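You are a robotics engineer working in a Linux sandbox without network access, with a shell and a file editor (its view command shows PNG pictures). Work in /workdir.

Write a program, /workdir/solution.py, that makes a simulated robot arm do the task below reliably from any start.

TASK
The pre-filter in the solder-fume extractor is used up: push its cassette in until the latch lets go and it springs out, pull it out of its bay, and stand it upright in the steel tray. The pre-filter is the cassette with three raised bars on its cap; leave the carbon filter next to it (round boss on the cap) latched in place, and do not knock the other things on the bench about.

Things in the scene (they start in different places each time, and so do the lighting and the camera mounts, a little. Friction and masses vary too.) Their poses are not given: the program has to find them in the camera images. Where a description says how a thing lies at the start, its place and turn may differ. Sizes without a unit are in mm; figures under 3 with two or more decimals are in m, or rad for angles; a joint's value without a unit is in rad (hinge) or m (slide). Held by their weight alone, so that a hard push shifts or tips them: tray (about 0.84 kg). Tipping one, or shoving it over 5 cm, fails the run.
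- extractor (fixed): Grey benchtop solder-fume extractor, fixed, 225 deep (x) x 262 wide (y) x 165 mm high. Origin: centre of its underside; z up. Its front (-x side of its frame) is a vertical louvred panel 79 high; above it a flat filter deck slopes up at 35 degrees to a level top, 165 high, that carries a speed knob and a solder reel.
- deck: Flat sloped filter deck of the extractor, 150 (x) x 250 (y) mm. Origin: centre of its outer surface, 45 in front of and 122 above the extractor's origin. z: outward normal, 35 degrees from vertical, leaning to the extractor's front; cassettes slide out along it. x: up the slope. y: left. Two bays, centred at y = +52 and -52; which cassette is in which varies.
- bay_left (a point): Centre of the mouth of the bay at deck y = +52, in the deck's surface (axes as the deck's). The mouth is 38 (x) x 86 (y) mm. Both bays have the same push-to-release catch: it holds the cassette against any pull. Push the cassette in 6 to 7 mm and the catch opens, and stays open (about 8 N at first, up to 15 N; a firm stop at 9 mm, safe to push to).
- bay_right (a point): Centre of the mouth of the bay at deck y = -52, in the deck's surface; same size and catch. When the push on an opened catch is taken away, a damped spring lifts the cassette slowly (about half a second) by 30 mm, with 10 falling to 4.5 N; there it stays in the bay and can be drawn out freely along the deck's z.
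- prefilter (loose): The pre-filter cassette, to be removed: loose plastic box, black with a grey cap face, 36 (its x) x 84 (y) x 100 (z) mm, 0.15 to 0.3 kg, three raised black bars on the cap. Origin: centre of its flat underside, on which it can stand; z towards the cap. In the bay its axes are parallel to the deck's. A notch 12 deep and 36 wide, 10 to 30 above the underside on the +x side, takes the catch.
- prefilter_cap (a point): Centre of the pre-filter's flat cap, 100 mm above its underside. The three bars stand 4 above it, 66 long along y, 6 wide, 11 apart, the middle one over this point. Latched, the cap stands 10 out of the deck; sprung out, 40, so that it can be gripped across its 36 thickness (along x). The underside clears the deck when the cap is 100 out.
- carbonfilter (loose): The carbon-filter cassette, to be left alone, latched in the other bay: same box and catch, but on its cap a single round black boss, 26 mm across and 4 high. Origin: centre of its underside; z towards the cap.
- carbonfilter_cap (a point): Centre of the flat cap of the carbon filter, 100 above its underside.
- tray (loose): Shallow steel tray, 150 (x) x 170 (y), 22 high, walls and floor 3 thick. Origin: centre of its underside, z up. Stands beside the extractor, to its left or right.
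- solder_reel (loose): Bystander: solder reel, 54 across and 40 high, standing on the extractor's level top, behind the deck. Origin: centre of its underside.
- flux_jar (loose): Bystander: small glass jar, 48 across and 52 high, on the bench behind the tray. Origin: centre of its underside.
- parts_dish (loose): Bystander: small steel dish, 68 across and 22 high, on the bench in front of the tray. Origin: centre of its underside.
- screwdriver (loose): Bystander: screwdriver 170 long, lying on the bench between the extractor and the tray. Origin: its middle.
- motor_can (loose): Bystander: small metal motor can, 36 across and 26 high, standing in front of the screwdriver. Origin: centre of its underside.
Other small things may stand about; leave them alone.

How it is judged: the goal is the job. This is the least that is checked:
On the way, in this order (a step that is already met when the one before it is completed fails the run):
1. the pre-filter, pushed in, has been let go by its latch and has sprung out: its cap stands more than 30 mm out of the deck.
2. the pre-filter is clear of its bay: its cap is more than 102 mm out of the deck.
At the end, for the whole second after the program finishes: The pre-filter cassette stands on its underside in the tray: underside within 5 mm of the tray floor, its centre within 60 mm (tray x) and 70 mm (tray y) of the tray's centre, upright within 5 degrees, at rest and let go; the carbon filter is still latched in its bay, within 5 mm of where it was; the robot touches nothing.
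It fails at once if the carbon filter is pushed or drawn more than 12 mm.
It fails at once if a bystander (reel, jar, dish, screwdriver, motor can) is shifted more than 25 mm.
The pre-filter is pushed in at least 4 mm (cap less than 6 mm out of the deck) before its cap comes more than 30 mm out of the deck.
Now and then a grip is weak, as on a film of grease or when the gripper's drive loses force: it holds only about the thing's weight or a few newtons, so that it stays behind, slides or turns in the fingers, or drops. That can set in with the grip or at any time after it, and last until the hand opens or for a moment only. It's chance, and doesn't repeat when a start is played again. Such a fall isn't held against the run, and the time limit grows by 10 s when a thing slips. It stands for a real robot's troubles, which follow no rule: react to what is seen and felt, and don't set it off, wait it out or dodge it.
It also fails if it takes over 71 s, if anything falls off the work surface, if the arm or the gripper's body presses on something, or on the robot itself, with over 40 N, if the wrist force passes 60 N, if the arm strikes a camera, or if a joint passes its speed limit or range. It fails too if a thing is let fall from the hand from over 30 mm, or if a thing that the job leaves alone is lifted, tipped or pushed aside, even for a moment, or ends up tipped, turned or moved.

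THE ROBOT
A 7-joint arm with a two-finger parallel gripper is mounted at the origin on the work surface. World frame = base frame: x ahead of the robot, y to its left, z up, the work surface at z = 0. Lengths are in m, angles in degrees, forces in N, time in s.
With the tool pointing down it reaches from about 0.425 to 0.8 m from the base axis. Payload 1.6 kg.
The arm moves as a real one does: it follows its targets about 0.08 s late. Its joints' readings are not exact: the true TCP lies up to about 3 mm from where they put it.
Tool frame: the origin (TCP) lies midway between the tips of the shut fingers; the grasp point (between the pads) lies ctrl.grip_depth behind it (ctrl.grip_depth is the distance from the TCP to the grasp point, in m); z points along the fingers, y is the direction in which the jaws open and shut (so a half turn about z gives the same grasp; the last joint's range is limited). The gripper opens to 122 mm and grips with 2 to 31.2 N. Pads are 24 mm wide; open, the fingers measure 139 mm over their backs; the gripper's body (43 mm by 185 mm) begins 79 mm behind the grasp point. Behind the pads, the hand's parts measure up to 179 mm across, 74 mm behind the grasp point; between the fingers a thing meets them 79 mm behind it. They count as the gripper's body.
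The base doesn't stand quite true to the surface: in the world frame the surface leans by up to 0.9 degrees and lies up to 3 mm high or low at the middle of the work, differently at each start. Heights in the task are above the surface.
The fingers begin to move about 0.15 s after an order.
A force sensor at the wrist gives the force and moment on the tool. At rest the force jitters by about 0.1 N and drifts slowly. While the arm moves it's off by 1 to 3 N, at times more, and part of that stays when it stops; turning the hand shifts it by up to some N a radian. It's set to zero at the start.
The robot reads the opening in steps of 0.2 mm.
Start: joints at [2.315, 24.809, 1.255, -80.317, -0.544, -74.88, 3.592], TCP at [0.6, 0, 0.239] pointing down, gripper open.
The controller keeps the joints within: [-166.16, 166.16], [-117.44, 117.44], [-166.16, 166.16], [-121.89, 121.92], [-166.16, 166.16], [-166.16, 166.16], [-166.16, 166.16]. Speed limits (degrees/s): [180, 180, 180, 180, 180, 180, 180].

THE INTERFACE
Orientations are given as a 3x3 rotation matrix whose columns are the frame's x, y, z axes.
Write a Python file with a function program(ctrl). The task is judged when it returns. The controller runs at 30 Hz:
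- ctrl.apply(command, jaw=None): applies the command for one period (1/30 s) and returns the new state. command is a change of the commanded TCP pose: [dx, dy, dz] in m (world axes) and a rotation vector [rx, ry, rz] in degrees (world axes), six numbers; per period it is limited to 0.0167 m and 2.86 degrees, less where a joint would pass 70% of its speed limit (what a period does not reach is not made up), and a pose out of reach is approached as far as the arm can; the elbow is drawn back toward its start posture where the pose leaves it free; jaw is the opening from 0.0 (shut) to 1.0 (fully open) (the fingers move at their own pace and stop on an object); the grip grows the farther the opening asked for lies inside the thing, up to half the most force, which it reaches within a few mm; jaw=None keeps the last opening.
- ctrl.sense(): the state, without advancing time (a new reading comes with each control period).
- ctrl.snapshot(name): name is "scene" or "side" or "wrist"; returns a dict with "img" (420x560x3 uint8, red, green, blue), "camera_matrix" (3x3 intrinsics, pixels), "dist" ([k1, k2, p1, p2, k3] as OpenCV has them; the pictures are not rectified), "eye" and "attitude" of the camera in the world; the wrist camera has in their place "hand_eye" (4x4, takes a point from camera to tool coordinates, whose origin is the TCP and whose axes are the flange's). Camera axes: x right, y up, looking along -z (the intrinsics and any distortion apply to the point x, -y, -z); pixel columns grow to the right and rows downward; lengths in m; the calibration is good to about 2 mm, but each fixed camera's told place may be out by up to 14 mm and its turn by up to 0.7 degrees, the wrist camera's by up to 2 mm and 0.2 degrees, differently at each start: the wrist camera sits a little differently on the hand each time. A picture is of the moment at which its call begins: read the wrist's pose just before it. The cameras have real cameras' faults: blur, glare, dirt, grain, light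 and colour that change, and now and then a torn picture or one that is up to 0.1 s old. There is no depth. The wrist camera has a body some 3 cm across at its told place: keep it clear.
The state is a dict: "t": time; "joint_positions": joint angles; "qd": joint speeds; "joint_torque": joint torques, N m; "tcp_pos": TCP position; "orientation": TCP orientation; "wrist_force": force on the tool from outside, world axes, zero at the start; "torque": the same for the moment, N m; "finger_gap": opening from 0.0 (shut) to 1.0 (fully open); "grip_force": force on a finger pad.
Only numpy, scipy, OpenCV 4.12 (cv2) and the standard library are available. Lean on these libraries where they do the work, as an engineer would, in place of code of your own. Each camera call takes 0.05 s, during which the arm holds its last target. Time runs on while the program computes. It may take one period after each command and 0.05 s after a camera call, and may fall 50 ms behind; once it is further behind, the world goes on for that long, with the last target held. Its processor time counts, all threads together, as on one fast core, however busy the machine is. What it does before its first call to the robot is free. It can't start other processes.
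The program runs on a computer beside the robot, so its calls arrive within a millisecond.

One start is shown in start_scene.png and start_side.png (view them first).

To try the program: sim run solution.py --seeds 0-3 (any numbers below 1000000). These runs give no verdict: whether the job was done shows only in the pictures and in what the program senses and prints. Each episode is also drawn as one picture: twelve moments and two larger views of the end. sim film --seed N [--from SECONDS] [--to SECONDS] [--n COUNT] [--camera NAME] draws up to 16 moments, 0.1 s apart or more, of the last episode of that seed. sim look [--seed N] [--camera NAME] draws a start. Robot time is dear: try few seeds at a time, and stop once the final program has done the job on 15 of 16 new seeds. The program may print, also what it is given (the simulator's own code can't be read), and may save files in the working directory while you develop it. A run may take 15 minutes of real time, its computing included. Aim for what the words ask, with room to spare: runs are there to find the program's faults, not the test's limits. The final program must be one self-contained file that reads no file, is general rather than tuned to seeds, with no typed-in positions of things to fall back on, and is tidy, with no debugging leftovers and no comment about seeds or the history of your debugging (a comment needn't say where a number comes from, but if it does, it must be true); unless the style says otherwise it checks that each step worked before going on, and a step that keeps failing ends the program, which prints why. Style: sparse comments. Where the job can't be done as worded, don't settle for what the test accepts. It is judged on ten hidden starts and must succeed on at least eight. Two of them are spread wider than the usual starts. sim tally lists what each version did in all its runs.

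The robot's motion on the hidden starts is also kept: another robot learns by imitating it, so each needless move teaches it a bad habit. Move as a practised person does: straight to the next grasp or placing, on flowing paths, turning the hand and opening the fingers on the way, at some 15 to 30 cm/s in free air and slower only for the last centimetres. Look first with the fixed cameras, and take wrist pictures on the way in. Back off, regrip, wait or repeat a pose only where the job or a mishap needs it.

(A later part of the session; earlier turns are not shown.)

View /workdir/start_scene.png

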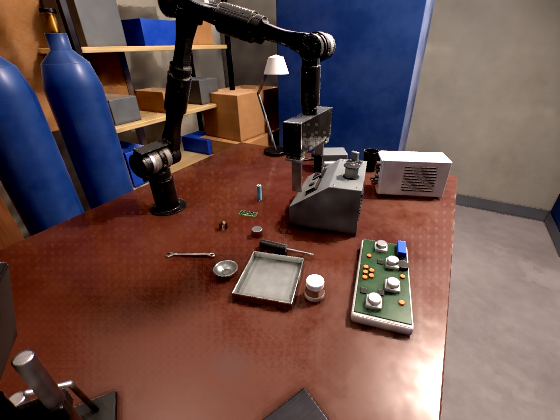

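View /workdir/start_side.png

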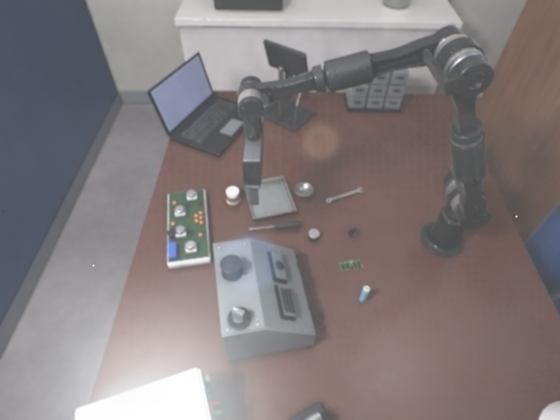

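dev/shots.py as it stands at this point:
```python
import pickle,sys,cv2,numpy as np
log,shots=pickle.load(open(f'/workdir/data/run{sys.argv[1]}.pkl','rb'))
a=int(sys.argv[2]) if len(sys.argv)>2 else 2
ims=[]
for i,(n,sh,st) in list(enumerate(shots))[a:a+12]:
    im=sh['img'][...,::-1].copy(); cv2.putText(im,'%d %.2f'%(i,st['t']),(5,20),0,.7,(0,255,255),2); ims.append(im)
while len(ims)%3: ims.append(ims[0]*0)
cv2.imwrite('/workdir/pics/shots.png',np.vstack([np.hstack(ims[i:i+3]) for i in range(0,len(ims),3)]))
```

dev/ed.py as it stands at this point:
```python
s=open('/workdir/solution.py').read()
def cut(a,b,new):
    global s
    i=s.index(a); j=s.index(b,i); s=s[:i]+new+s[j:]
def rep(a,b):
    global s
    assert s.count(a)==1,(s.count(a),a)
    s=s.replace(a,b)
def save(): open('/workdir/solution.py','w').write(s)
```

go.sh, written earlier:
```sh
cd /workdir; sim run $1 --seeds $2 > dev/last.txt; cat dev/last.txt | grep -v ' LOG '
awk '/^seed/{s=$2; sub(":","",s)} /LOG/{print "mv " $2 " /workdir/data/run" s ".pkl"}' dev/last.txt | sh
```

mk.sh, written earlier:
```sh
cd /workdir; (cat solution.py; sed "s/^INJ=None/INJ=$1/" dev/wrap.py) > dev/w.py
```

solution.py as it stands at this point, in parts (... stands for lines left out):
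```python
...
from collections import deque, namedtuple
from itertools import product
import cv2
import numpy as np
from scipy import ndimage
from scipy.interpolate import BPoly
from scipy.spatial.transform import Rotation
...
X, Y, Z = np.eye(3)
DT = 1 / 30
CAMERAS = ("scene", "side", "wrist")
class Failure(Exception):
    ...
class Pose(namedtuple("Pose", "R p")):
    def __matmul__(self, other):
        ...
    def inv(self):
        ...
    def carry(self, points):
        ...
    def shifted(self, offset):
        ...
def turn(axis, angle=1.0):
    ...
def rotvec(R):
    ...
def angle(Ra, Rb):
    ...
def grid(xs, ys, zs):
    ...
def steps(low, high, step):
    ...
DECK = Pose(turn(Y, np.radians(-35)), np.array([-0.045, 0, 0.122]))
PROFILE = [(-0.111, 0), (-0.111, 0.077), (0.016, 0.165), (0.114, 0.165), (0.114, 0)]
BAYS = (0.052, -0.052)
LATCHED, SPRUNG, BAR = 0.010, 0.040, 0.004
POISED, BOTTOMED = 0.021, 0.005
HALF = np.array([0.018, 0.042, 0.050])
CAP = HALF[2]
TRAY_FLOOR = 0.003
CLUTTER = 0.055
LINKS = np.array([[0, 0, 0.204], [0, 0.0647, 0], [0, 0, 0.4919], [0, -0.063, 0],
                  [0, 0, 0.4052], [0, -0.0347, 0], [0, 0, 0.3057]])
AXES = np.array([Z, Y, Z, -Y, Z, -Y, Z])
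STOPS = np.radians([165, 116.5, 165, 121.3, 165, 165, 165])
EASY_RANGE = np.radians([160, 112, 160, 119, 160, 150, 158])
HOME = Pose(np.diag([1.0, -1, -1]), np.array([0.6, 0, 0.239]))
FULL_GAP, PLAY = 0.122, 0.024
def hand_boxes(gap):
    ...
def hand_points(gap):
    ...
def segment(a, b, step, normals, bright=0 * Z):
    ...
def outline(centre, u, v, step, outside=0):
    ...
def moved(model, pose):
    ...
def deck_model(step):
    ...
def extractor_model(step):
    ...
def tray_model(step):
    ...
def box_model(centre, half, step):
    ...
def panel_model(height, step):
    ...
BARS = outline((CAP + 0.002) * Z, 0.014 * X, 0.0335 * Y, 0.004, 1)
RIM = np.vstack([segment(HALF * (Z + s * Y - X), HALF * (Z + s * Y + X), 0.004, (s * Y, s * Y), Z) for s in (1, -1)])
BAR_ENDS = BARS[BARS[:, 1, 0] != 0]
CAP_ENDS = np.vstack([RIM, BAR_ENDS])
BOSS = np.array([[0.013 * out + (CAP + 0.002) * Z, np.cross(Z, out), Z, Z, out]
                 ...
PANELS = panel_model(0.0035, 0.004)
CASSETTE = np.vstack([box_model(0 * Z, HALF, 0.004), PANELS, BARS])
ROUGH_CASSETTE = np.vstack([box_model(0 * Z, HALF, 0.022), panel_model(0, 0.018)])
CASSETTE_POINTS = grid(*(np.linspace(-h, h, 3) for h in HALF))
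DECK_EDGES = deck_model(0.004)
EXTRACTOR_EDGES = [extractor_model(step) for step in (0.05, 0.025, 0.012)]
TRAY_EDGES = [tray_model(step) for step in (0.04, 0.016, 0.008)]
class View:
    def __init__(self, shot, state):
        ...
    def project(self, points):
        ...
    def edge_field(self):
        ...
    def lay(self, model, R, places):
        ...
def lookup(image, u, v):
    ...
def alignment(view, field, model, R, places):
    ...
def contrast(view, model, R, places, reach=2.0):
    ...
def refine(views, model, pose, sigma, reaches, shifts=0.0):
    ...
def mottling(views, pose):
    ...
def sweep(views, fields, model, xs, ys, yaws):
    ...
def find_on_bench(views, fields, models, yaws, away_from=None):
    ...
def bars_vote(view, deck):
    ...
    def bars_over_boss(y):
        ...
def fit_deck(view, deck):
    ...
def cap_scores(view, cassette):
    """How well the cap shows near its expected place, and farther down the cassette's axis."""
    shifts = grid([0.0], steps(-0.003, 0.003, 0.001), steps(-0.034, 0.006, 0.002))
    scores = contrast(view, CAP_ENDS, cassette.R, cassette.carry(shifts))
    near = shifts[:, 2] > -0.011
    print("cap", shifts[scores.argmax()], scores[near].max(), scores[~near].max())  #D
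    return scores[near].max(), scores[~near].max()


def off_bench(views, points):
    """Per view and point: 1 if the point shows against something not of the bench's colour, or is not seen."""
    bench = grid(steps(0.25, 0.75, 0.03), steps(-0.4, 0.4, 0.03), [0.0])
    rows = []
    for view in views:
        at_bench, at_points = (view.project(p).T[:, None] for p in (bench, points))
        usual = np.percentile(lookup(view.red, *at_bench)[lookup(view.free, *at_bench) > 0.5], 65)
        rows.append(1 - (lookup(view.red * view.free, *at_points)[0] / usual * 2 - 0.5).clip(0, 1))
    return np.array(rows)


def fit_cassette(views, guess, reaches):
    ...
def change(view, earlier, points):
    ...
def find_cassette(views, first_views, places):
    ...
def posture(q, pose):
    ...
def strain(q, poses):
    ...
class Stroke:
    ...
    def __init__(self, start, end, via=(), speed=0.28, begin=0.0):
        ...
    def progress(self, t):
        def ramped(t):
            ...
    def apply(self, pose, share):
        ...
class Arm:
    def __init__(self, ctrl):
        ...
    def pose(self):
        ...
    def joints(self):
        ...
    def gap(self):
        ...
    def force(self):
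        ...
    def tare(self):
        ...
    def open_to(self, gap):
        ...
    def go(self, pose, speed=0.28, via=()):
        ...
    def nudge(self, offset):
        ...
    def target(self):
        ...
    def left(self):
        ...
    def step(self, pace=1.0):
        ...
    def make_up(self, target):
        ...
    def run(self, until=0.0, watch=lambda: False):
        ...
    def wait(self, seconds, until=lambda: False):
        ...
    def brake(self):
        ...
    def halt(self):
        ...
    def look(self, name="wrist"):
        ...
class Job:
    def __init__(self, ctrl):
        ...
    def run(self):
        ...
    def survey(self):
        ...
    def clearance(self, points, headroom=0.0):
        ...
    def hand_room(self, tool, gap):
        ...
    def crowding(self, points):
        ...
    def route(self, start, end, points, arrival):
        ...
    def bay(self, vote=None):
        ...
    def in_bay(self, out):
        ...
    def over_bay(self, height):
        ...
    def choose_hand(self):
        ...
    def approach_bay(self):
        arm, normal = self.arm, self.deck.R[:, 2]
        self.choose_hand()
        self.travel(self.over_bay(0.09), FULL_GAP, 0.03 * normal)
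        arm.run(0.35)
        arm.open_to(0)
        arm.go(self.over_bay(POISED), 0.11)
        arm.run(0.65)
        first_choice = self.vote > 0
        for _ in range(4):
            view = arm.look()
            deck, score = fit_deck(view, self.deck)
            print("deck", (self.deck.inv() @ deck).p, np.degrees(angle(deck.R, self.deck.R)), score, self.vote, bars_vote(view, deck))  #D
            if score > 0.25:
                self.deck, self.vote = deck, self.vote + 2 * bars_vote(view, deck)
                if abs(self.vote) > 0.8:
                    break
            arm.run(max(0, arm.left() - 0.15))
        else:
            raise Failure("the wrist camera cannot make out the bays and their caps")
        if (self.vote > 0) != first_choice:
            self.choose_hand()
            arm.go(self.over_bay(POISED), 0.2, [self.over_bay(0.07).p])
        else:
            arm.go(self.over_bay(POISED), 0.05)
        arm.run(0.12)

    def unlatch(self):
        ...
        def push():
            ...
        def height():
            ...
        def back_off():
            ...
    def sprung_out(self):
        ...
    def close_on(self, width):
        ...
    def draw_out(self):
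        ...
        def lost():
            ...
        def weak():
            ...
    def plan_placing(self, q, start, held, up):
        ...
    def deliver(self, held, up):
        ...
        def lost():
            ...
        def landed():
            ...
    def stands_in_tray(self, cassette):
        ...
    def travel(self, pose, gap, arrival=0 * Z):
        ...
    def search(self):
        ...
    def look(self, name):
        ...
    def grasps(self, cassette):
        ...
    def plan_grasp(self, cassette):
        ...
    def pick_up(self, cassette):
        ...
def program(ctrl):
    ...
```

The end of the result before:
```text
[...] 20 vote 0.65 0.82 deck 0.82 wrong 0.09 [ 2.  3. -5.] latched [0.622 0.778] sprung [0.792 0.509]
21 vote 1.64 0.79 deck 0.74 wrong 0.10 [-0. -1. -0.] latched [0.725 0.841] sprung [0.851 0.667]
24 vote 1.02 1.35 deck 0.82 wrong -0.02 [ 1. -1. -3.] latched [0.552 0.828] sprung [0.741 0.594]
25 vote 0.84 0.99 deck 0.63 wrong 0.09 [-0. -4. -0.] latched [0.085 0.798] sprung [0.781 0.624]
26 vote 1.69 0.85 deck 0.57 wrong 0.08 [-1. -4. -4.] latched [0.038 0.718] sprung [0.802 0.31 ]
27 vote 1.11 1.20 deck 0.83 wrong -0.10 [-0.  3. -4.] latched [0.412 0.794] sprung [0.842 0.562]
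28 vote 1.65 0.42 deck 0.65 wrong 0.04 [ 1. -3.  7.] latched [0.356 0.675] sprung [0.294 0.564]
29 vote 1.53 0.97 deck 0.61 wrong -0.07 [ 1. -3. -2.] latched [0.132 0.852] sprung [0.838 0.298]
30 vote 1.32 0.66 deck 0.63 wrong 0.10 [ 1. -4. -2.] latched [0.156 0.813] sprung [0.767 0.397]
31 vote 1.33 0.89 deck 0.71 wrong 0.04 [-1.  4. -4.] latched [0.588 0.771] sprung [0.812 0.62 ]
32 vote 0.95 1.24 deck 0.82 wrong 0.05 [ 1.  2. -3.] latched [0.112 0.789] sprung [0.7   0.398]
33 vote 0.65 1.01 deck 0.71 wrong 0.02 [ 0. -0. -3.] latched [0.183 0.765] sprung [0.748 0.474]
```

```bash
cd /workdir; bash dev/mk.sh None; bash dev/go.sh dev/w.py 0,28,34,35,36,37 | grep -v "^    \(fits\|guesses\)"; python3 dev/t6.py 34 >/dev/null; python3 dev/shots.py 28 3
```

View /workdir/pics/plot.png

View /workdir/pics/shots.png

```text
seed 0: ran (10.89 s, 0.34 s of it while the program computed)
  peaks (forces smoothed over 0.04 s; joint_speed as a share of its limit): {'wrist_N': 21.69, 'joint_speed': 0.37}
  printed:
    survey 0.6596238025000019 1.072875449251961 [0.582  0.214  0.0021] -16.80350796677234 [ 0.5421 -0.1787  0.0038]
    deck [ 0.0041 -0.003   0.0003] 0.1288783674637436 0.52314514 1.2143414574649092 0.820721590395322
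    push 0.01578151260029867 0.005000000000000033 21.721979737015015 [-0.001  -0.0029  0.005 ]
    cap [0.    0.002 0.   ] 0.65120494 0.4383191
    grip [ 1.3119 -3.3679 -1.4437] [-0.0004 -0.0039  0.0083]
    cap [0.    0.003 0.002] 0.69971126 0.48905024
    down 0.6053090972690858 [ 0.0007  0.0001 -0.0025] [ 0.9925 -0.2182  4.8427]
    stands 0.65120107
    The pre-filter stands in the tray.
    q4 min -111.7  q6 max -35.0  q7 absmax 94
seed 28: ran (11.46 s, 0.31 s of it while the program computed)
  peaks (forces smoothed over 0.04 s; joint_speed as a share of its limit): {'wrist_N': 21.57, 'joint_speed': 0.33}
  printed:
    survey 0.6343971177851967 1.2270529152975973 [0.5998 0.2475 0.0019] -16.160569064034732 [ 0.6449 -0.1946  0.0046]
    deck [ 0.0009 -0.003   0.0031] 0.2871946998476123 0.4979791 1.6528726871707093 0.8113566300698883
    push 0.014074006034380027 0.0050000000000000365 23.164504663731883 [-0.0034 -0.0004  0.005 ]
    cap [ 0.     0.    -0.002] 0.6146514 0.45455396
    grip [ 1.8248 -0.9786 -0.7415] [ 0.0006 -0.0016  0.0081]
    cap [0.    0.001 0.   ] 0.6163974 0.486394
    down 0.6159727430931777 [0.0021 0.0023 0.0005] [ 0.3466 -0.2552  4.7859]
    stands 0.5033447
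    The pre-filter stands in the tray.
    q4 min -106.9  q6 max -36.7  q7 absmax 91
seed 34: ran (11.17 s, 0.35 s of it while the program computed)
  peaks (forces smoothed over 0.04 s; joint_speed as a share of its limit): {'wrist_N': 20.22, 'joint_speed': 0.35}
  printed:
    survey 0.9748156763221616 1.3449558072431556 [ 0.538   0.2464 -0.0007] 5.369594414396872 [ 0.586  -0.101   0.0023]
    deck [ 0.0009 -0.006  -0.0013] 0.5170214202865187 0.5851042 1.090646794568176 0.9169302367537778
    push 0.014443532112342953 0.004999999999999998 19.935402598628617 [-0.0005 -0.0011  0.0091]
    cap [0.    0.002 0.002] 0.76808804 0.3180621
    grip [-1.6062 -1.2759 -0.2817] [ 0.0004 -0.0093  0.0089]
    cap [0.    0.002 0.002] 0.77541935 0.15182199
    down 0.6062914198483624 [ 0.0005 -0.     -0.0057] [0.0863 0.7637 5.9035]
    stands 0.553227
    The pre-filter stands in the tray.
    q4 min -115.7  q6 max -46.2  q7 absmax 85
seed 35: ran (10.97 s, 0.33 s of it while the program computed)
  peaks (forces smoothed over 0.04 s; joint_speed as a share of its limit): {'wrist_N': 22.35, 'joint_speed': 0.48}
  printed:
    survey 0.9017031749645213 1.1903906448933457 [ 0.5327 -0.2506 -0.0026] 15.220233600027893 [0.6431 0.1508 0.0045]
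    deck [ 0.005   0.0018 -0.0072] 0.3375351233185948 0.7182346 0.7081574656005538 1.2272279923302187
    push 0.021543292382291024 0.004999999999999995 18.195501745129448 [-0.0011  0.0005  0.005 ]
    cap [ 0.    -0.001  0.   ] 0.67019755 0.5583199
    grip [ 0.2039  0.1217 -0.8745] [-0.0001  0.0004  0.0088]
    cap [ 0.    -0.001  0.   ] 0.7719217 0.6022812
    down 0.6016303788438068 [ 0.0005  0.0001 -0.0019] [-0.1072  0.4096  5.6582]
    stands 0.7922517
    The pre-filter stands in the tray.
    q4 min -117.0  q6 max -37.9  q7 absmax 95
seed 36: ran (11.22 s, 0.33 s of it while the program computed)
  peaks (forces smoothed over 0.04 s; joint_speed as a share of its limit): {'wrist_N': 19.94, 'joint_speed': 0.38}
  printed:
    survey 0.8474625381594283 1.3294868777756852 [0.5533 0.221  0.0013] -3.5061090674943154 [ 0.4972 -0.2841  0.0036]
    deck [ 0.0016 -0.0017 -0.0017] 0.24194949674397115 0.5319834 1.2133713689684087 1.0935054418017505
    push 0.016554639447245032 0.00500000000000002 17.020927100019946 [-0.0004 -0.003   0.0071]
    cap [ 0.     0.001 -0.002] 0.7865312 0.7054587
    grip [-1.1511 -1.5329 -1.2091] [-0.0004 -0.0054  0.0084]
    cap [0.    0.003 0.   ] 0.8043743 0.49991876
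    down 0.6116107058640168 [ 0.0008 -0.0018 -0.0006] [-1.2041  0.7815  7.301 ]
    stands 0.81130433
    The pre-filter stands in the tray.
    q4 min -117.8  q6 max -38.8  q7 absmax 110
seed 37: ran (10.97 s, 0.35 s of it while the program computed)
  peaks (forces smoothed over 0.04 s; joint_speed as a share of its limit): {'wrist_N': 23.54, 'joint_speed': 0.5}
  printed:
    survey 0.9571741638367878 1.0792945341187463 [ 0.5504 -0.227   0.0014] 6.699142980060938 [ 0.5684  0.2923 -0.0007]
    deck [ 0.0033  0.0026 -0.0036] 0.18924781045718084 0.70630354 0.877904047693068 1.2401452538351372
    push 0.01763408043683997 0.005000000000000005 20.143145232116794 [-0.0022 -0.0016  0.006 ]
    cap [ 0.    -0.001 -0.002] 0.70031935 0.6064153
    grip [-1.1894  0.1006  0.6527] [-0.0007  0.0001  0.0092]
    cap [ 0.    -0.002  0.   ] 0.7276539 0.5589894
    down 0.6088464387311204 [-0.001   0.0046 -0.0029] [0.0375 1.0277 8.3507]
    stands 0.4114969
    The pre-filter stands in the tray.
    q4 min -117.8  q6 max -33.6  q7 absmax 113
seed 0 drawn, picture: /workdir/pics/film_68_0.png
seed 28 drawn, picture: /workdir/pics/film_68_28.png
seed 34 drawn, picture: /workdir/pics/film_68_34.png
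seed 35 drawn, picture: /workdir/pics/film_68_35.png
seed 36 drawn, picture: /workdir/pics/film_68_36.png
seed 37 drawn, picture: /workdir/pics/film_68_37.png
6 run
```

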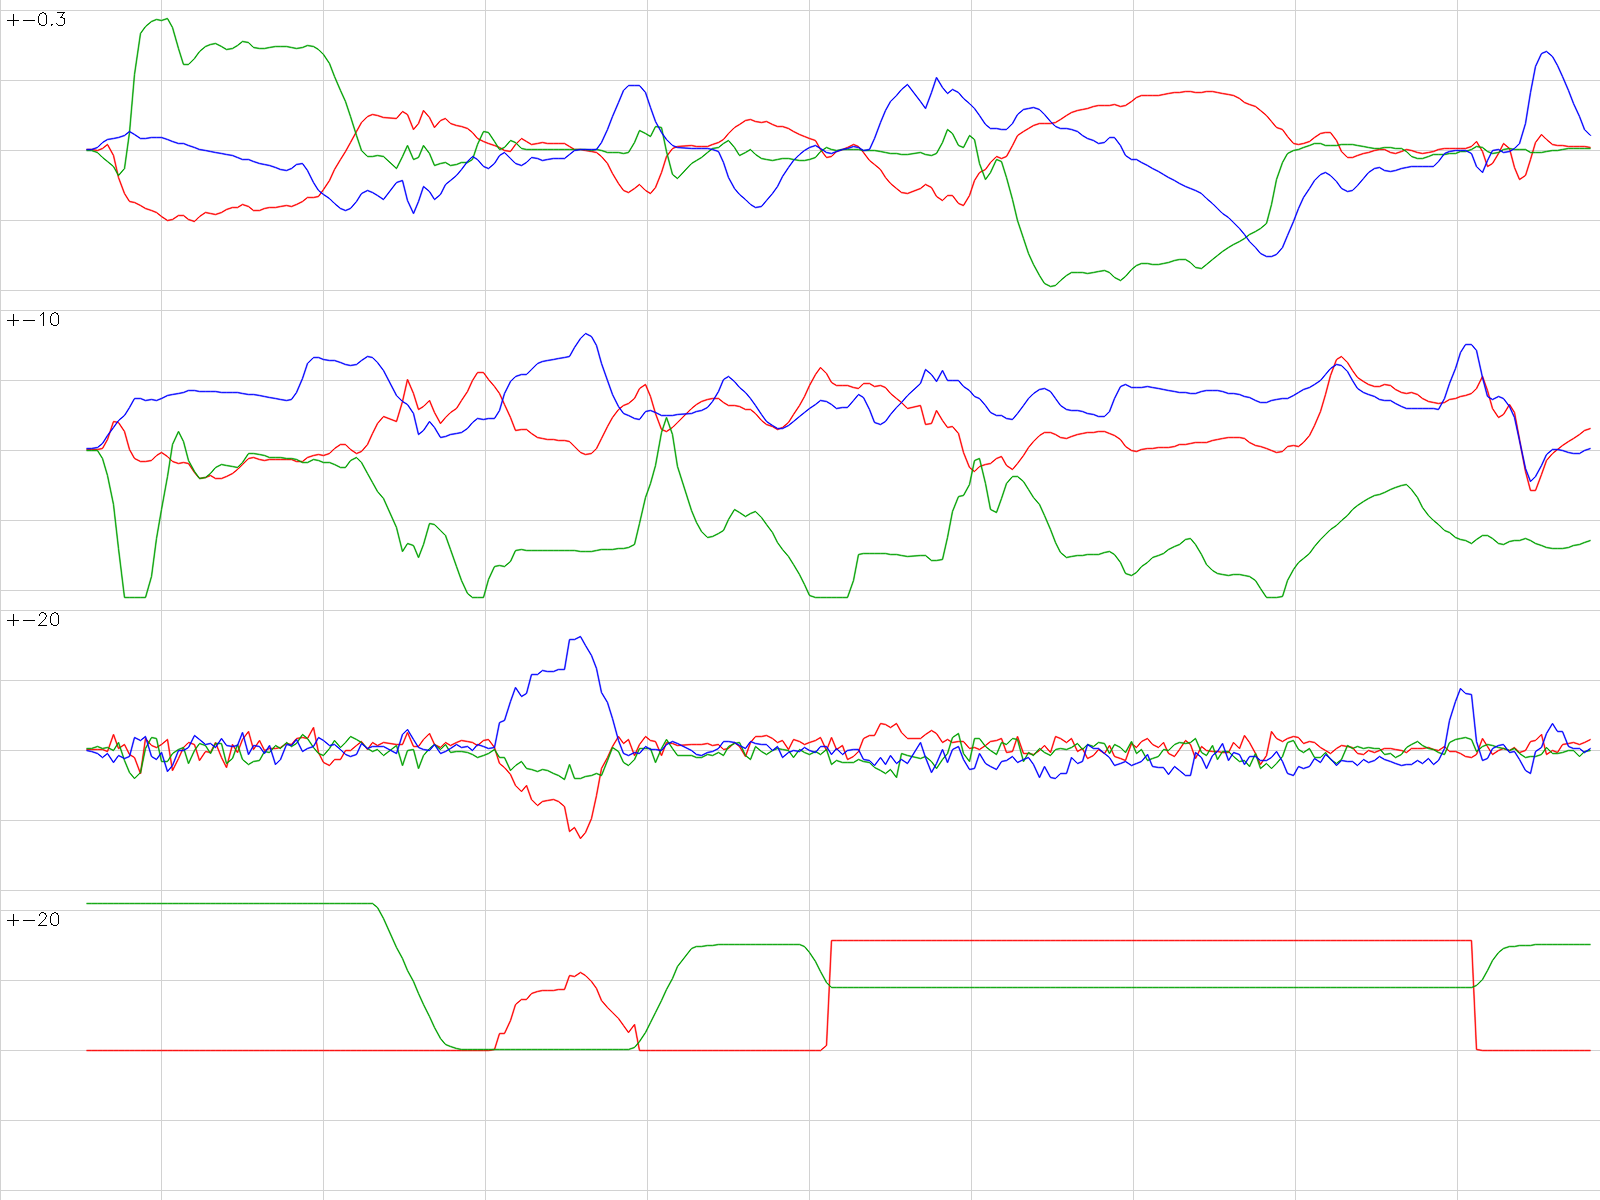

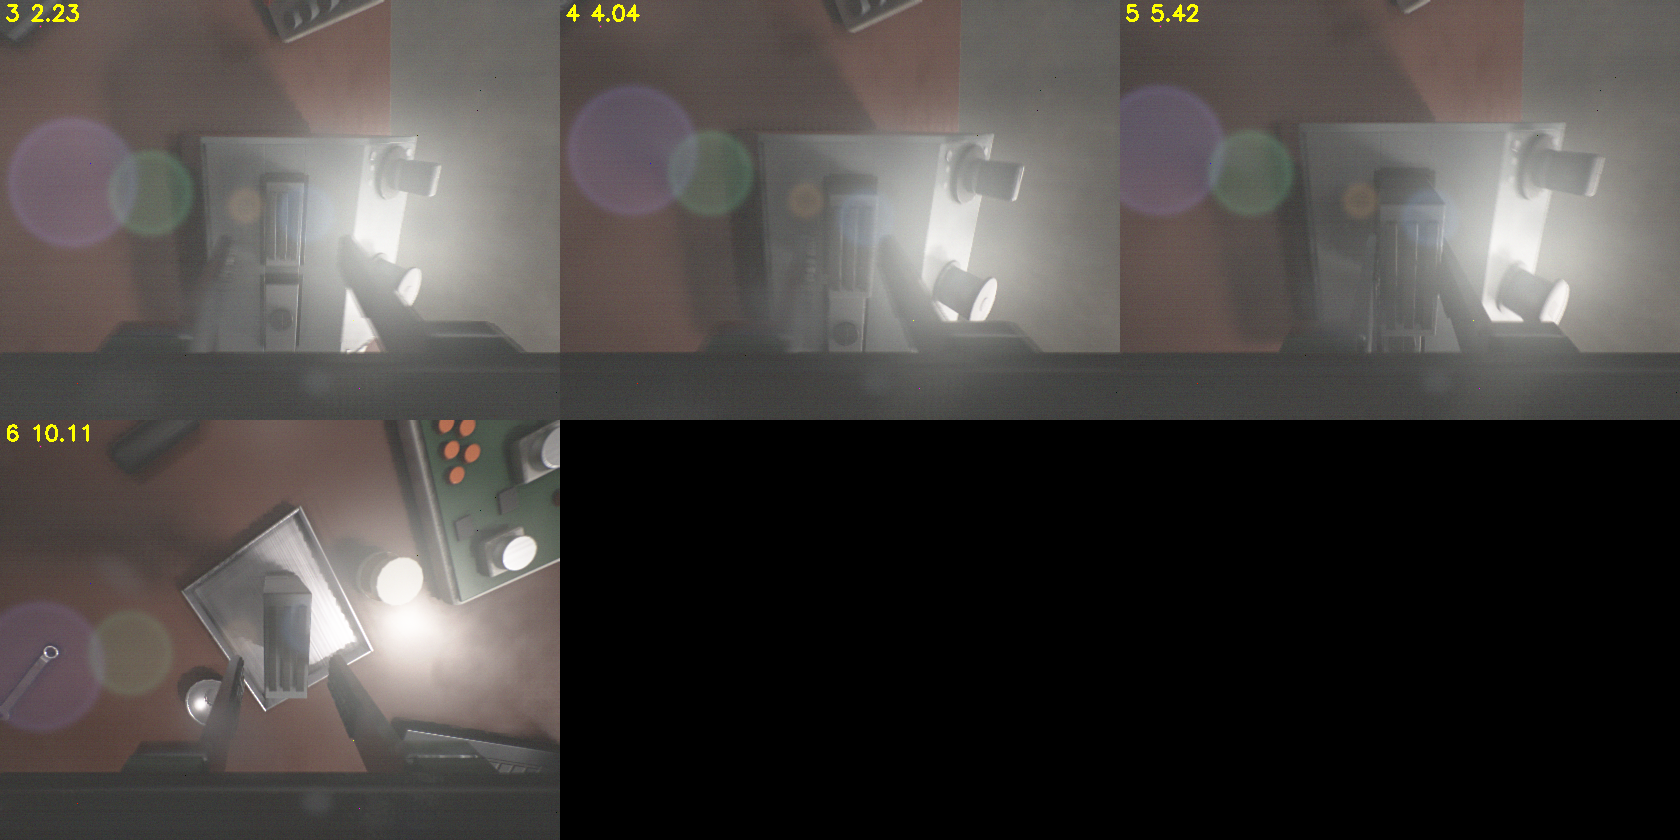

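```bash
cd /workdir; python3 - <<'E'
import sys; sys.path.insert(0,'dev')
from ed import *
cut("    near = shifts[:, 2] > -0.011","def off_bench",'''    print("cap", shifts[scores.argmax()], scores[shifts[:, 2] > -0.009].max(), scores[shifts[:, 2] < -0.017].max())  #D
    return scores[shifts[:, 2] > -0.009].max(), scores[shifts[:, 2] < -0.017].max()


''')
rep('''                self.deck, self.vote = deck, self.vote + 2 * bars_vote(view, deck)
''','''                self.vote += 2 * bars_vote(view, deck)
                # A late picture puts the deck too low, so err high; the push finds the true height.
                self.deck = deck.shifted(normal * max(0, (self.deck.p - deck.p) @ normal - 0.003))
''')
save()
E
sed -n '455,1000p' solution.py
```

```text

    def apply(self, pose, share):
        return Pose(turn(self.spin, share) @ pose.R, pose.p + [np.interp(share, self.share, c) for c in self.path.T])


class Arm:
    def __init__(self, ctrl):
        self.ctrl, self.state = ctrl, ctrl.sense()
        self.base = self.goal = self.sent = HOME
        self.strokes, self.clock, self.jaw = [], 0.0, None
        self.forces, self.trail, self.doubt_until = deque([self.force], 4), deque([], 4), 0.0

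    @property
    def pose(self):
        return Pose(self.state["orientation"], self.state["tcp_pos"])

    @property
    def joints(self):
        return np.radians(self.state["joint_positions"])

    @property
    def gap(self):
        return self.state["finger_gap"] * FULL_GAP

    @property
    def force(self):
        return self.state["wrist_force"]

    def tare(self):
        return np.mean(self.forces, axis=0)

    def open_to(self, gap):
        self.jaw = gap / FULL_GAP

    def go(self, pose, speed=0.28, via=()):
        self.strokes.append(Stroke(self.goal, pose, via, speed, self.clock))
        self.goal = pose

    def nudge(self, offset):
        self.base, self.goal = self.base.shifted(offset), self.goal.shifted(offset)

    def target(self):
        pose = self.base
        for stroke in self.strokes:
            pose = stroke.apply(pose, stroke.progress(self.clock))
        return pose

    def left(self):
        return max([s.end - self.clock for s in self.strokes], default=0)

    def step(self, pace=1.0):
        self.clock += pace * DT
        target = self.target()
        if self.left() <= 0:
            self.base, self.strokes = target, []
        move, spin = target.p - self.sent.p, rotvec(target.R @ self.sent.R.T)
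        share = 1 / max(1, np.linalg.norm(move) / 0.0165, np.linalg.norm(spin) / np.radians(2.8))
        self.state = self.ctrl.apply(share * np.r_[move, np.degrees(spin)], self.jaw)
        self.sent = Pose(turn(spin, share) @ self.sent.R, self.sent.p + share * move)
        self.forces.append(self.force)
        self.make_up(target)

    def make_up(self, target):
        """Near a joint's limit of speed or range the controller drops part of a command; win it back."""
        self.trail.append(target)
        if np.abs(self.state["qd"]).max() > 115 or (np.abs(self.joints) > STOPS).any():
            self.doubt_until = self.clock + 1.2
        if self.clock < self.doubt_until and np.linalg.norm(self.force) < 6:
            due = self.trail[0]
            self.sent = Pose(turn(rotvec(self.pose.R @ due.R.T), 0.08) @ self.sent.R,
                             self.sent.p + 0.08 * (self.pose.p - due.p))

    def run(self, until=0.0, watch=lambda: False):
        """Follow the strokes until so much time is left. False if the watch stops it first."""
        while self.left() > until:
            self.step()
            if watch():
                return False
        return True

    def wait(self, seconds, until=lambda: False):
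        for _ in range(round(seconds / DT)):
            if until():
                return True
            self.step()
        return until()

    def brake(self):
        for pace in (0.8, 0.6, 0.4, 0.2):
            self.step(pace)
        self.halt()

    def halt(self):
        self.base = self.goal = self.target()
        self.strokes = []

    def look(self, name="wrist"):
        """Take a picture, spreading the time it costs over the steps before and after."""
        if self.strokes:
            self.step(1.6)
            self.clock += 0.6 * DT
        state = self.ctrl.sense()
        return View(self.ctrl.snapshot(name), state)


# --------------------------------------------------------------------- job

class Job:
    def __init__(self, ctrl):
        self.grip_depth = ctrl.grip_depth
        self.arm = Arm(ctrl)

    def run(self):
        self.survey()
        self.approach_bay()
        self.unlatch()
        held, up = self.draw_out(), Z
        for _ in range(5):
            cassette = self.deliver(held, up) if held else None
            cassette = cassette or self.search()
            if self.stands_in_tray(cassette):
                return
            held, up = self.pick_up(cassette)
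        raise Failure("the pre-filter keeps falling or will not stand in the tray")

    def survey(self):
        for _ in range(3):
            views = [self.arm.look(name) for name in CAMERAS]
            fields = [view.edge_field() for view in views]
            fits = find_on_bench(views, fields, EXTRACTOR_EDGES, np.radians(steps(-45, 45, 5)))
            extractor, shifts, support = max(fits, key=lambda fit: fit[2].sum())
            fits = find_on_bench(views, fields, TRAY_EDGES, np.radians(steps(-90, 84, 6)), extractor.p)
            score, self.tray = max(((edges.sum() - 4 * mottling(views, pose), pose) for pose, _, edges in fits),
                                   key=lambda fit: fit[0])
            print("survey", support.sum(), score, extractor.p, np.degrees(rotvec(extractor.R)[2]), self.tray.p)  #D
            if support.sum() > 0.45 and score > 0.55:
                break
        else:
            raise Failure("the extractor and the tray could not be found in the pictures")
        self.deck = extractor @ DECK
        for view, shift in zip(views, shifts):
            view.eye = view.eye - shift
        self.vote = sum(bars_vote(view, self.deck) for view in views)
        self.first_views = views

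    def clearance(self, points, headroom=0.0):
        """Least distance, roughly, to the extractor, the tray's walls or a layer of clutter on the bench."""
        x, y, z = (DECK @ self.deck.inv()).carry(points).T
        out = (points - self.deck.p) @ self.deck.R[:, 2]
        housing = np.max([np.abs(y) - 0.131, np.abs(x) - 0.114, z - 0.165, out - 0.002], axis=0)
        fittings = np.max([np.abs(y) - 0.12, np.abs(x - 0.065) - 0.04, z - 0.215], axis=0)
        dx, dy, dz = (self.bay(-self.vote).inv().carry(points)).T
        carbon = np.max([np.abs(dx) - HALF[0], np.abs(dy) - HALF[1], np.abs(dz) - LATCHED - BAR], axis=0)
        x, y, z = self.tray.inv().carry(points).T
        outside = np.maximum(np.abs(x) - 0.0735, np.abs(y) - 0.0835)
        walls = np.maximum(np.abs(outside) - 0.002, z - 0.022)
        clutter = np.maximum(-outside, z - headroom)
        return np.min([housing, fittings, carbon, walls, clutter, z])

    def hand_room(self, tool, gap):
        """Clearance of the fingers, and of the rest of the hand, which must also stay above the clutter."""
        points = hand_points(gap)
        return self.clearance(tool.carry(points)), self.clearance(tool.carry(points[points[:, 2] < -0.08]), CLUTTER)

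    def crowding(self, points):
        """The share of the points that lie low and, by the first pictures, in some other thing."""
        return (off_bench(self.first_views, points).min(0) * (points[:, 2] < 0.06)).mean()

    def route(self, start, end, points, arrival):
        """Control points of the lowest arch that keeps the points, given in the tool frame, clear."""
        ends = min(self.clearance(pose.carry(points), CLUTTER) for pose in (start, end))
        options = []
        for lift in steps(0, 0.21, 0.03):
            aside = 0.4 * (end.p - start.p) * [1, 1, 0]
            via = [start.p + aside + lift * self.deck.R[:, 2], end.p + arrival + lift / 2 * Z]
            stroke = Stroke(start, end, via)
            poses = [stroke.apply(start, s) for s in steps(0.08, 0.92, 0.07)]
            room = self.clearance(np.vstack([pose.carry(points) for pose in poses]), CLUTTER)
            options.append((room, via))
            if room > min(0.02, ends):
                break
        return max(options, key=lambda option: option[0])[1]

    def bay(self, vote=None):
        y = BAYS[0] if (self.vote if vote is None else vote) > 0 else BAYS[1]
        return self.deck.shifted(y * self.deck.R[:, 1])

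    def in_bay(self, out):
        return self.bay().shifted((out - CAP) * self.deck.R[:, 2])

    def over_bay(self, height):
        """The tool pose with the lowest corner of the fingertips this far out of the deck."""
        return self.bay() @ Pose(self.hand, (height + 0.012 * abs(self.hand[2, 0])) * Z)

    def choose_hand(self):
        """Jaws across the cassette, leaning along the bay only as far as the elbow needs."""
        outward, options = np.sign(self.deck.p[1] - self.tray.p[1]), []
        for side, lean in product((outward, -outward), np.radians(steps(0, 35, 5))):
            self.hand = turn(X, -side * lean) @ np.c_[side * Y, side * X, -Z]
            worst, _ = strain(self.arm.joints, [self.over_bay(0.1), self.over_bay(0.005)])
            options.append((worst, self.hand))
            if worst == 0:
                break
        self.hand = min(options, key=lambda option: option[0])[1]

    def approach_bay(self):
        arm, normal = self.arm, self.deck.R[:, 2]
        self.choose_hand()
        self.travel(self.over_bay(0.09), FULL_GAP, 0.03 * normal)
        arm.run(0.35)
        arm.open_to(0)
        arm.go(self.over_bay(POISED), 0.11)
        arm.run(0.65)
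        first_choice = self.vote > 0
        for _ in range(4):
            view = arm.look()
            deck, score = fit_deck(view, self.deck)
            print("deck", (self.deck.inv() @ deck).p, np.degrees(angle(deck.R, self.deck.R)), score, self.vote, bars_vote(view, deck))  #D
            if score > 0.25:
                self.vote += 2 * bars_vote(view, deck)
                # A late picture puts the deck too low, so err high; the push finds the true height.
                self.deck = deck.shifted(normal * max(0, (self.deck.p - deck.p) @ normal - 0.003))
                if abs(self.vote) > 0.8:
                    break
            arm.run(max(0, arm.left() - 0.15))
        else:
            raise Failure("the wrist camera cannot make out the bays and their caps")
        if (self.vote > 0) != first_choice:
            self.choose_hand()
            arm.go(self.over_bay(POISED), 0.2, [self.over_bay(0.07).p])
        else:
            arm.go(self.over_bay(POISED), 0.05)
        arm.run(0.12)

    def unlatch(self):
        arm, normal, zero = self.arm, self.deck.R[:, 2], self.arm.tare()

        def push():
            return (arm.force - zero) @ normal

        def height():
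            return (arm.pose.p - self.over_bay(0).p) @ normal

        def back_off():
            arm.go(self.over_bay(SPRUNG + 0.012), 0.18)
            arm.run(0.38)
            arm.open_to(0.06)
            arm.run()

        for firm in (17, 21, 25):
            touched = None
            for _ in range(90):
                if touched is None and push() > 4.5:
                    touched = height()
                if touched is not None and touched - height() > 0.007 and push() > firm:
                    self.deck = self.deck.shifted(normal * np.clip(height() - BOTTOMED, -0.006, 0.012))
                    break
                if push() > firm + 10 or height() < -0.004:
                    break
                arm.nudge(-normal * DT * 0.045 * np.clip(1.25 - push() / 20, 0.4, 1))
                arm.step()
            print("push", touched, height(), push(), self.bay().inv().carry(arm.pose.p))  #D
            back_off()
            if self.sprung_out():
                return
            arm.open_to(0)
            arm.wait(1, lambda: arm.gap < 0.004)
            arm.go(self.over_bay(POISED), 0.05)
            if not arm.run(watch=lambda: push() > 3.5 and height() > 0.028):
                arm.halt()
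                back_off()
                arm.wait(1, lambda: arm.gap > 0.046)
                return
        raise Failure("the latch does not let the pre-filter go")

    def sprung_out(self):
        self.arm.wait(1, lambda: self.arm.gap > 0.046)
        for _ in range(3):
            out, sunk = cap_scores(self.arm.look(), self.in_bay(SPRUNG))
            if out > max(0.2, sunk):
                return True
            self.arm.wait(0.25)
        return False

    def close_on(self, width):
        """Finish the approach while the fingers shut. True if they hold something of this width."""
        arm = self.arm
        arm.open_to(0)
        arm.run()
        arm.wait(1.2, lambda: arm.gap < width - 0.005 or (arm.gap < width + 0.004 and arm.state["grip_force"] > 4))
        arm.wait(DT)
        arm.nudge(0.7 * (arm.pose.p - arm.goal.p))
        return abs(arm.gap - width) < 0.004

    def draw_out(self):
        """Returns the cassette's pose in the hand, or None if it fell after leaving the bay."""
        arm, normal = self.arm, self.deck.R[:, 2]
        grip = self.bay() @ Pose(self.hand, 0.021 * Z + self.grip_depth * self.hand[:, 2])

        def lost():
            sideways = self.deck.R.T @ (arm.force - zero) * [1, 1, 0]
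            arm.nudge(self.deck.R @ (sideways - sideways.clip(-3, 3)) * 0.0001)
            return arm.gap < 0.03

        def weak():
            return lost() or arm.state["grip_force"] < 10

        for _ in range(5):
            arm.go(grip, 0.13)
            arm.run(0.15)
            zero = arm.tare()
            if self.close_on(2 * HALF[0]):
                print("grip", arm.force - zero, self.bay().inv().carry(arm.pose.p))  #D
                held = Pose(grip.R, arm.pose.p).inv() @ self.in_bay(SPRUNG)
                arm.go(arm.goal.shifted(0.1 * normal), 0.16)
                if arm.run(0.65, weak):
                    view = arm.look()
                    kept, slid = cap_scores(view, view.tool @ held)
                    if slid < max(0.3, kept + 0.12) and arm.run(0.22, weak):
                        return held
                print("The pre-filter slips in the fingers.")
                print("slip", (arm.pose.p - grip.p) @ normal, arm.gap, arm.state["grip_force"])  #D
                arm.brake()
                if arm.gap > 0.03:
                    arm.go(arm.goal.shifted(normal * ((grip.p - arm.goal.p) @ normal)), 0.08)
                    arm.run(watch=lambda: lost() or (arm.force - zero) @ normal > 8)
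                    arm.brake()
            arm.open_to(0.06)
            if not self.sprung_out():
                return None
        raise Failure("the pre-filter keeps slipping from the fingers in its bay")

    def plan_placing(self, q, start, held, up):
        """The tool pose that sets the cassette in the tray, its axis `up` upright, with the least turning."""
        vertical, R = self.tray.R[:, 2], (start @ held).R
        R = Rotation.align_vectors([vertical], [R @ up])[0].as_matrix() @ R
        centre = self.tray.carry((TRAY_FLOOR + HALF @ np.abs(up)) * Z)
        options = []
        for yaw in np.radians(steps(-165, 180, 15)):
            end = Pose(turn(vertical, yaw) @ R, centre) @ held.inv()
            fingers, body = self.hand_room(end, 2 * HALF @ np.abs(held.R[1]) + PLAY)
            if fingers > -0.002 and body > 0.008:
                options.append((angle(end.R, start.R) + 100 * max(0, 0.004 - fingers, 0.024 - body), end))
        best = (np.inf, None)
        for cost, end in sorted(options, key=lambda option: option[0]):
            if cost >= best[0]:
                break
            halfway = Stroke(start, end).apply(start, 0.5).shifted(0.08 * Z)
            best = min(best, (cost + 30 * strain(q, [halfway, end])[0], end), key=lambda option: option[0])
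        return best

    def deliver(self, held, up):
        """Carry the cassette to the tray and set it down. Returns its pose, or None if that is in doubt."""
        arm = self.arm
        width = 2 * HALF @ np.abs(held.R[1])

        def lost():
            return arm.gap < width - 0.006

        def landed():
            return lost() or (arm.force - zero)[2] > 4.5

        cost, end = self.plan_placing(arm.joints, arm.goal, held, up)
        if end is None:
            raise Failure("there is no room for the hand over the tray")
        above = end.shifted(0.035 * Z)
        points = np.vstack([hand_points(width), held.carry(CASSETTE_POINTS)])
        arm.go(above, via=self.route(arm.goal, above, points, 0.08 * Z))
        if arm.run(0.3, lost):
            arm.go(end.shifted(0.008 * Z), 0.075)
        if lost() or not arm.run(0.5, lost):
            print("The pre-filter fell from the fingers.")
            arm.brake()
            return None

        zero = arm.tare()
        if arm.run(0.15, lambda: lost() or (arm.force - zero)[2] > 7):
            zero = arm.tare()
            while not landed() and arm.pose.p[2] > end.p[2] - 0.012 and arm.goal.p[2] > end.p[2] - 0.02:
                arm.nudge(-Z * DT * 0.035)
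                arm.step()
        arm.halt()
        print("down", cost, arm.pose.p - end.p, arm.force - zero)  #D
        placed = (end @ held).shifted((arm.pose.p - end.p) * [1, 1, 0.0])
        arm.open_to(width + PLAY)
        arm.wait(1, lambda: arm.gap > width + 0.008)
        arm.go(arm.goal.shifted(0.06 * Z), 0.2)
        arm.run()
        if up[2] < 1:
            return placed
        shifts = grid(steps(-0.012, 0.012, 0.002), steps(-0.012, 0.012, 0.002), steps(-0.008, 0.004, 0.003))
        score = contrast(arm.look(), np.vstack([CAP_ENDS, BARS[::2]]), placed.R, placed.carry(shifts)).max()
        print("stands", score)  #D
        return placed if score > 0.25 else None

    def stands_in_tray(self, cassette):
        R, (x, y, z) = self.tray.inv() @ cassette
        return R[2, 2] > np.cos(np.radians(7)) and abs(x) < 0.055 and abs(y) < 0.065 and z < TRAY_FLOOR + CAP + 0.008

    def travel(self, pose, gap, arrival=0 * Z):
        self.arm.open_to(gap)
        self.arm.go(pose, via=self.route(self.arm.goal, pose, hand_points(gap), arrival))

    def search(self):
        """Look for the loose cassette from above where it was last held, then from farther along the bench."""
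        arm = self.arm
        places = grid(steps(0.16, 0.86, 0.01), steps(-0.55, 0.55, 0.01), [0.0])
        x, y, _ = (DECK @ self.deck.inv()).carry(places).T
        places = places[((np.abs(x) > 0.125) | (np.abs(y) > 0.145)) & (np.linalg.norm(places, axis=1) > 0.2)]
        places[:, 2] = self.tray.p[2]
        fits = []
        for spot in (arm.goal.p, HOME.p, self.tray.p, self.deck.p - 0.15 * X):
            level = Rotation.align_vectors([-Z], [arm.goal.R[:, 2]])[0].as_matrix() @ arm.goal.R
            self.travel(Pose(level, np.r_[max(spot[0], 0.42), spot[1], 0.26]), 0.11)
            arm.run()
            arm.wait(0.2)
            fits.append(find_cassette([self.look(name) for name in CAMERAS], self.first_views, places))
            print("search", fits[-1][0], fits[-1][1].p, fits[-1][1].R[2])  #D
            if fits[-1][0] > (1.0 if self.stands_in_tray(fits[-1][1]) else 1.4):
                return fits[-1][1]
        score, cassette = max(fits, key=lambda fit: fit[0])
        if score < 1.1:
            raise Failure("the fallen pre-filter cannot be found")
        return cassette

    def look(self, name):
        """A picture, with a fixed camera's place as corrected in the survey."""
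        view = self.arm.look(name)
        if view.fixed:
            view.eye = self.first_views[CAMERAS.index(name)].eye
        return view

    def grasps(self, cassette):
        """Ways to take the loose cassette: cost, tool pose in its frame, and the axis to be set upright."""
        vertical = cassette.R[2]
        for jaw, swing, reach in product((X, -X, Y, -Y), np.radians(steps(0, 345, 15)), (0.045, 0.02)):
            back = turn(jaw, swing) @ Z
            if abs(jaw @ vertical) > 0.6 or back @ vertical < 0.45:
                continue
            point = np.clip(reach * back, [-0.006, -0.022, -0.03], [0.006, 0.022, 0.03])
            grasp = Pose(np.c_[np.cross(back, jaw), jaw, -back], point - self.grip_depth * back)
            tool, gap = cassette @ grasp, 2 * HALF @ np.abs(jaw) + PLAY
            up = Z if back[2] > 0.45 else max((X, -X, Y, -Y), key=lambda axis: axis @ back)
            room = min(self.hand_room(tool, gap))
            if room > -0.001 and up @ back > 0.45:
                lean = np.arccos(back @ vertical) ** 2 + np.arccos(min(1, back @ up)) ** 2
                detour = 0.5 * angle(tool.R, self.arm.goal.R) + up ** 2 @ [7, 6, 0]
                risk = 300 * max(0, 0.005 - room) + 60 * self.crowding(tool.carry(hand_points(gap))) + 0.3 * (reach < 0.03)
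                yield lean + detour + risk, grasp, up

    def plan_grasp(self, cassette):
        sunk = -self.tray.inv().carry(cassette.carry(CASSETTE_POINTS))[:, 2].min()
        cassette = cassette.shifted(max(0, sunk) * Z)
        best, start = (np.inf, None, None), self.arm.goal
        for cost, grasp, up in sorted(self.grasps(cassette), key=lambda option: option[0]):
            if cost >= best[0]:
                break
            tool = cassette @ grasp
            halfway = Stroke(start, tool).apply(start, 0.5).shifted(0.05 * Z)
            worst, q = strain(self.arm.joints, [halfway, tool.shifted(-0.08 * tool.R[:, 2]), tool, tool.shifted(0.1 * Z)])
            if worst < 0.06:
                cost += 30 * worst + 0.3 * self.plan_placing(q, tool.shifted(0.1 * Z), grasp.inv(), up)[0]
                best = min(best, (cost, grasp, up), key=lambda option: option[0])
        if best[1] is None:
            raise Failure("the fallen pre-filter lies where the hand cannot take it")
        print("grasp", best[0], best[1].R[:, 1], -best[1].R[:, 2], best[1].p, best[2])  #D
        return best[1:]

    def pick_up(self, cassette):
        """Returns the cassette's pose in the hand (None if the grasp missed) and the axis to set upright."""
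        arm = self.arm
        for _ in range(3):
            grasp, up = self.plan_grasp(cassette)
            width, tool = 2 * HALF @ np.abs(grasp.R[:, 1]), cassette @ grasp
            self.travel(tool.shifted(-0.075 * tool.R[:, 2]), width + PLAY, 0.04 * Z)
            arm.run()
            arm.wait(0.15)
            score, seen = fit_cassette([self.look(name) for name in CAMERAS], cassette, [6, 5, 4, 3, 2])
            if (seen.R[:, 0] @ cassette.R[:, 0]) < 0:
                seen = seen @ Pose(turn(Z, np.pi), 0 * Z)
            print("near", score, seen.p - cassette.p, np.degrees(angle(seen.R, cassette.R)), seen.R[2])  #D
            if score < 0.7:
                return None, up
            agrees, cassette = angle(seen.R, cassette.R) < 0.3, seen
            if agrees:
                break
        else:
            return None, up

        tool = cassette @ grasp
        zero = arm.tare()
        arm.go(tool, 0.07, [tool.p - 0.06 * tool.R[:, 2]])
        if not arm.run(0.1, lambda: np.linalg.norm(arm.force - zero) > 6):
            arm.halt()
        print("reach", arm.pose.p - tool.p, arm.force - zero)  #D
        holds = np.linalg.norm(arm.goal.p - tool.p) < 0.012 and self.close_on(width)
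        held = Pose(tool.R, arm.pose.p).inv() @ cassette
        if not holds:
            arm.open_to(width + PLAY)
            arm.wait(0.5)
        arm.go(arm.goal.shifted(0.1 * Z), 0.16)
        arm.run(0.3)
        return (held if holds else None), up


def program(ctrl):
    np.set_printoptions(precision=4, suppress=True, linewidth=150)  #D
    try:
        Job(ctrl).run()
        print("The pre-filter stands in the tray.")
    except Failure as reason:
        print(f"Stopped: {reason}.")
```

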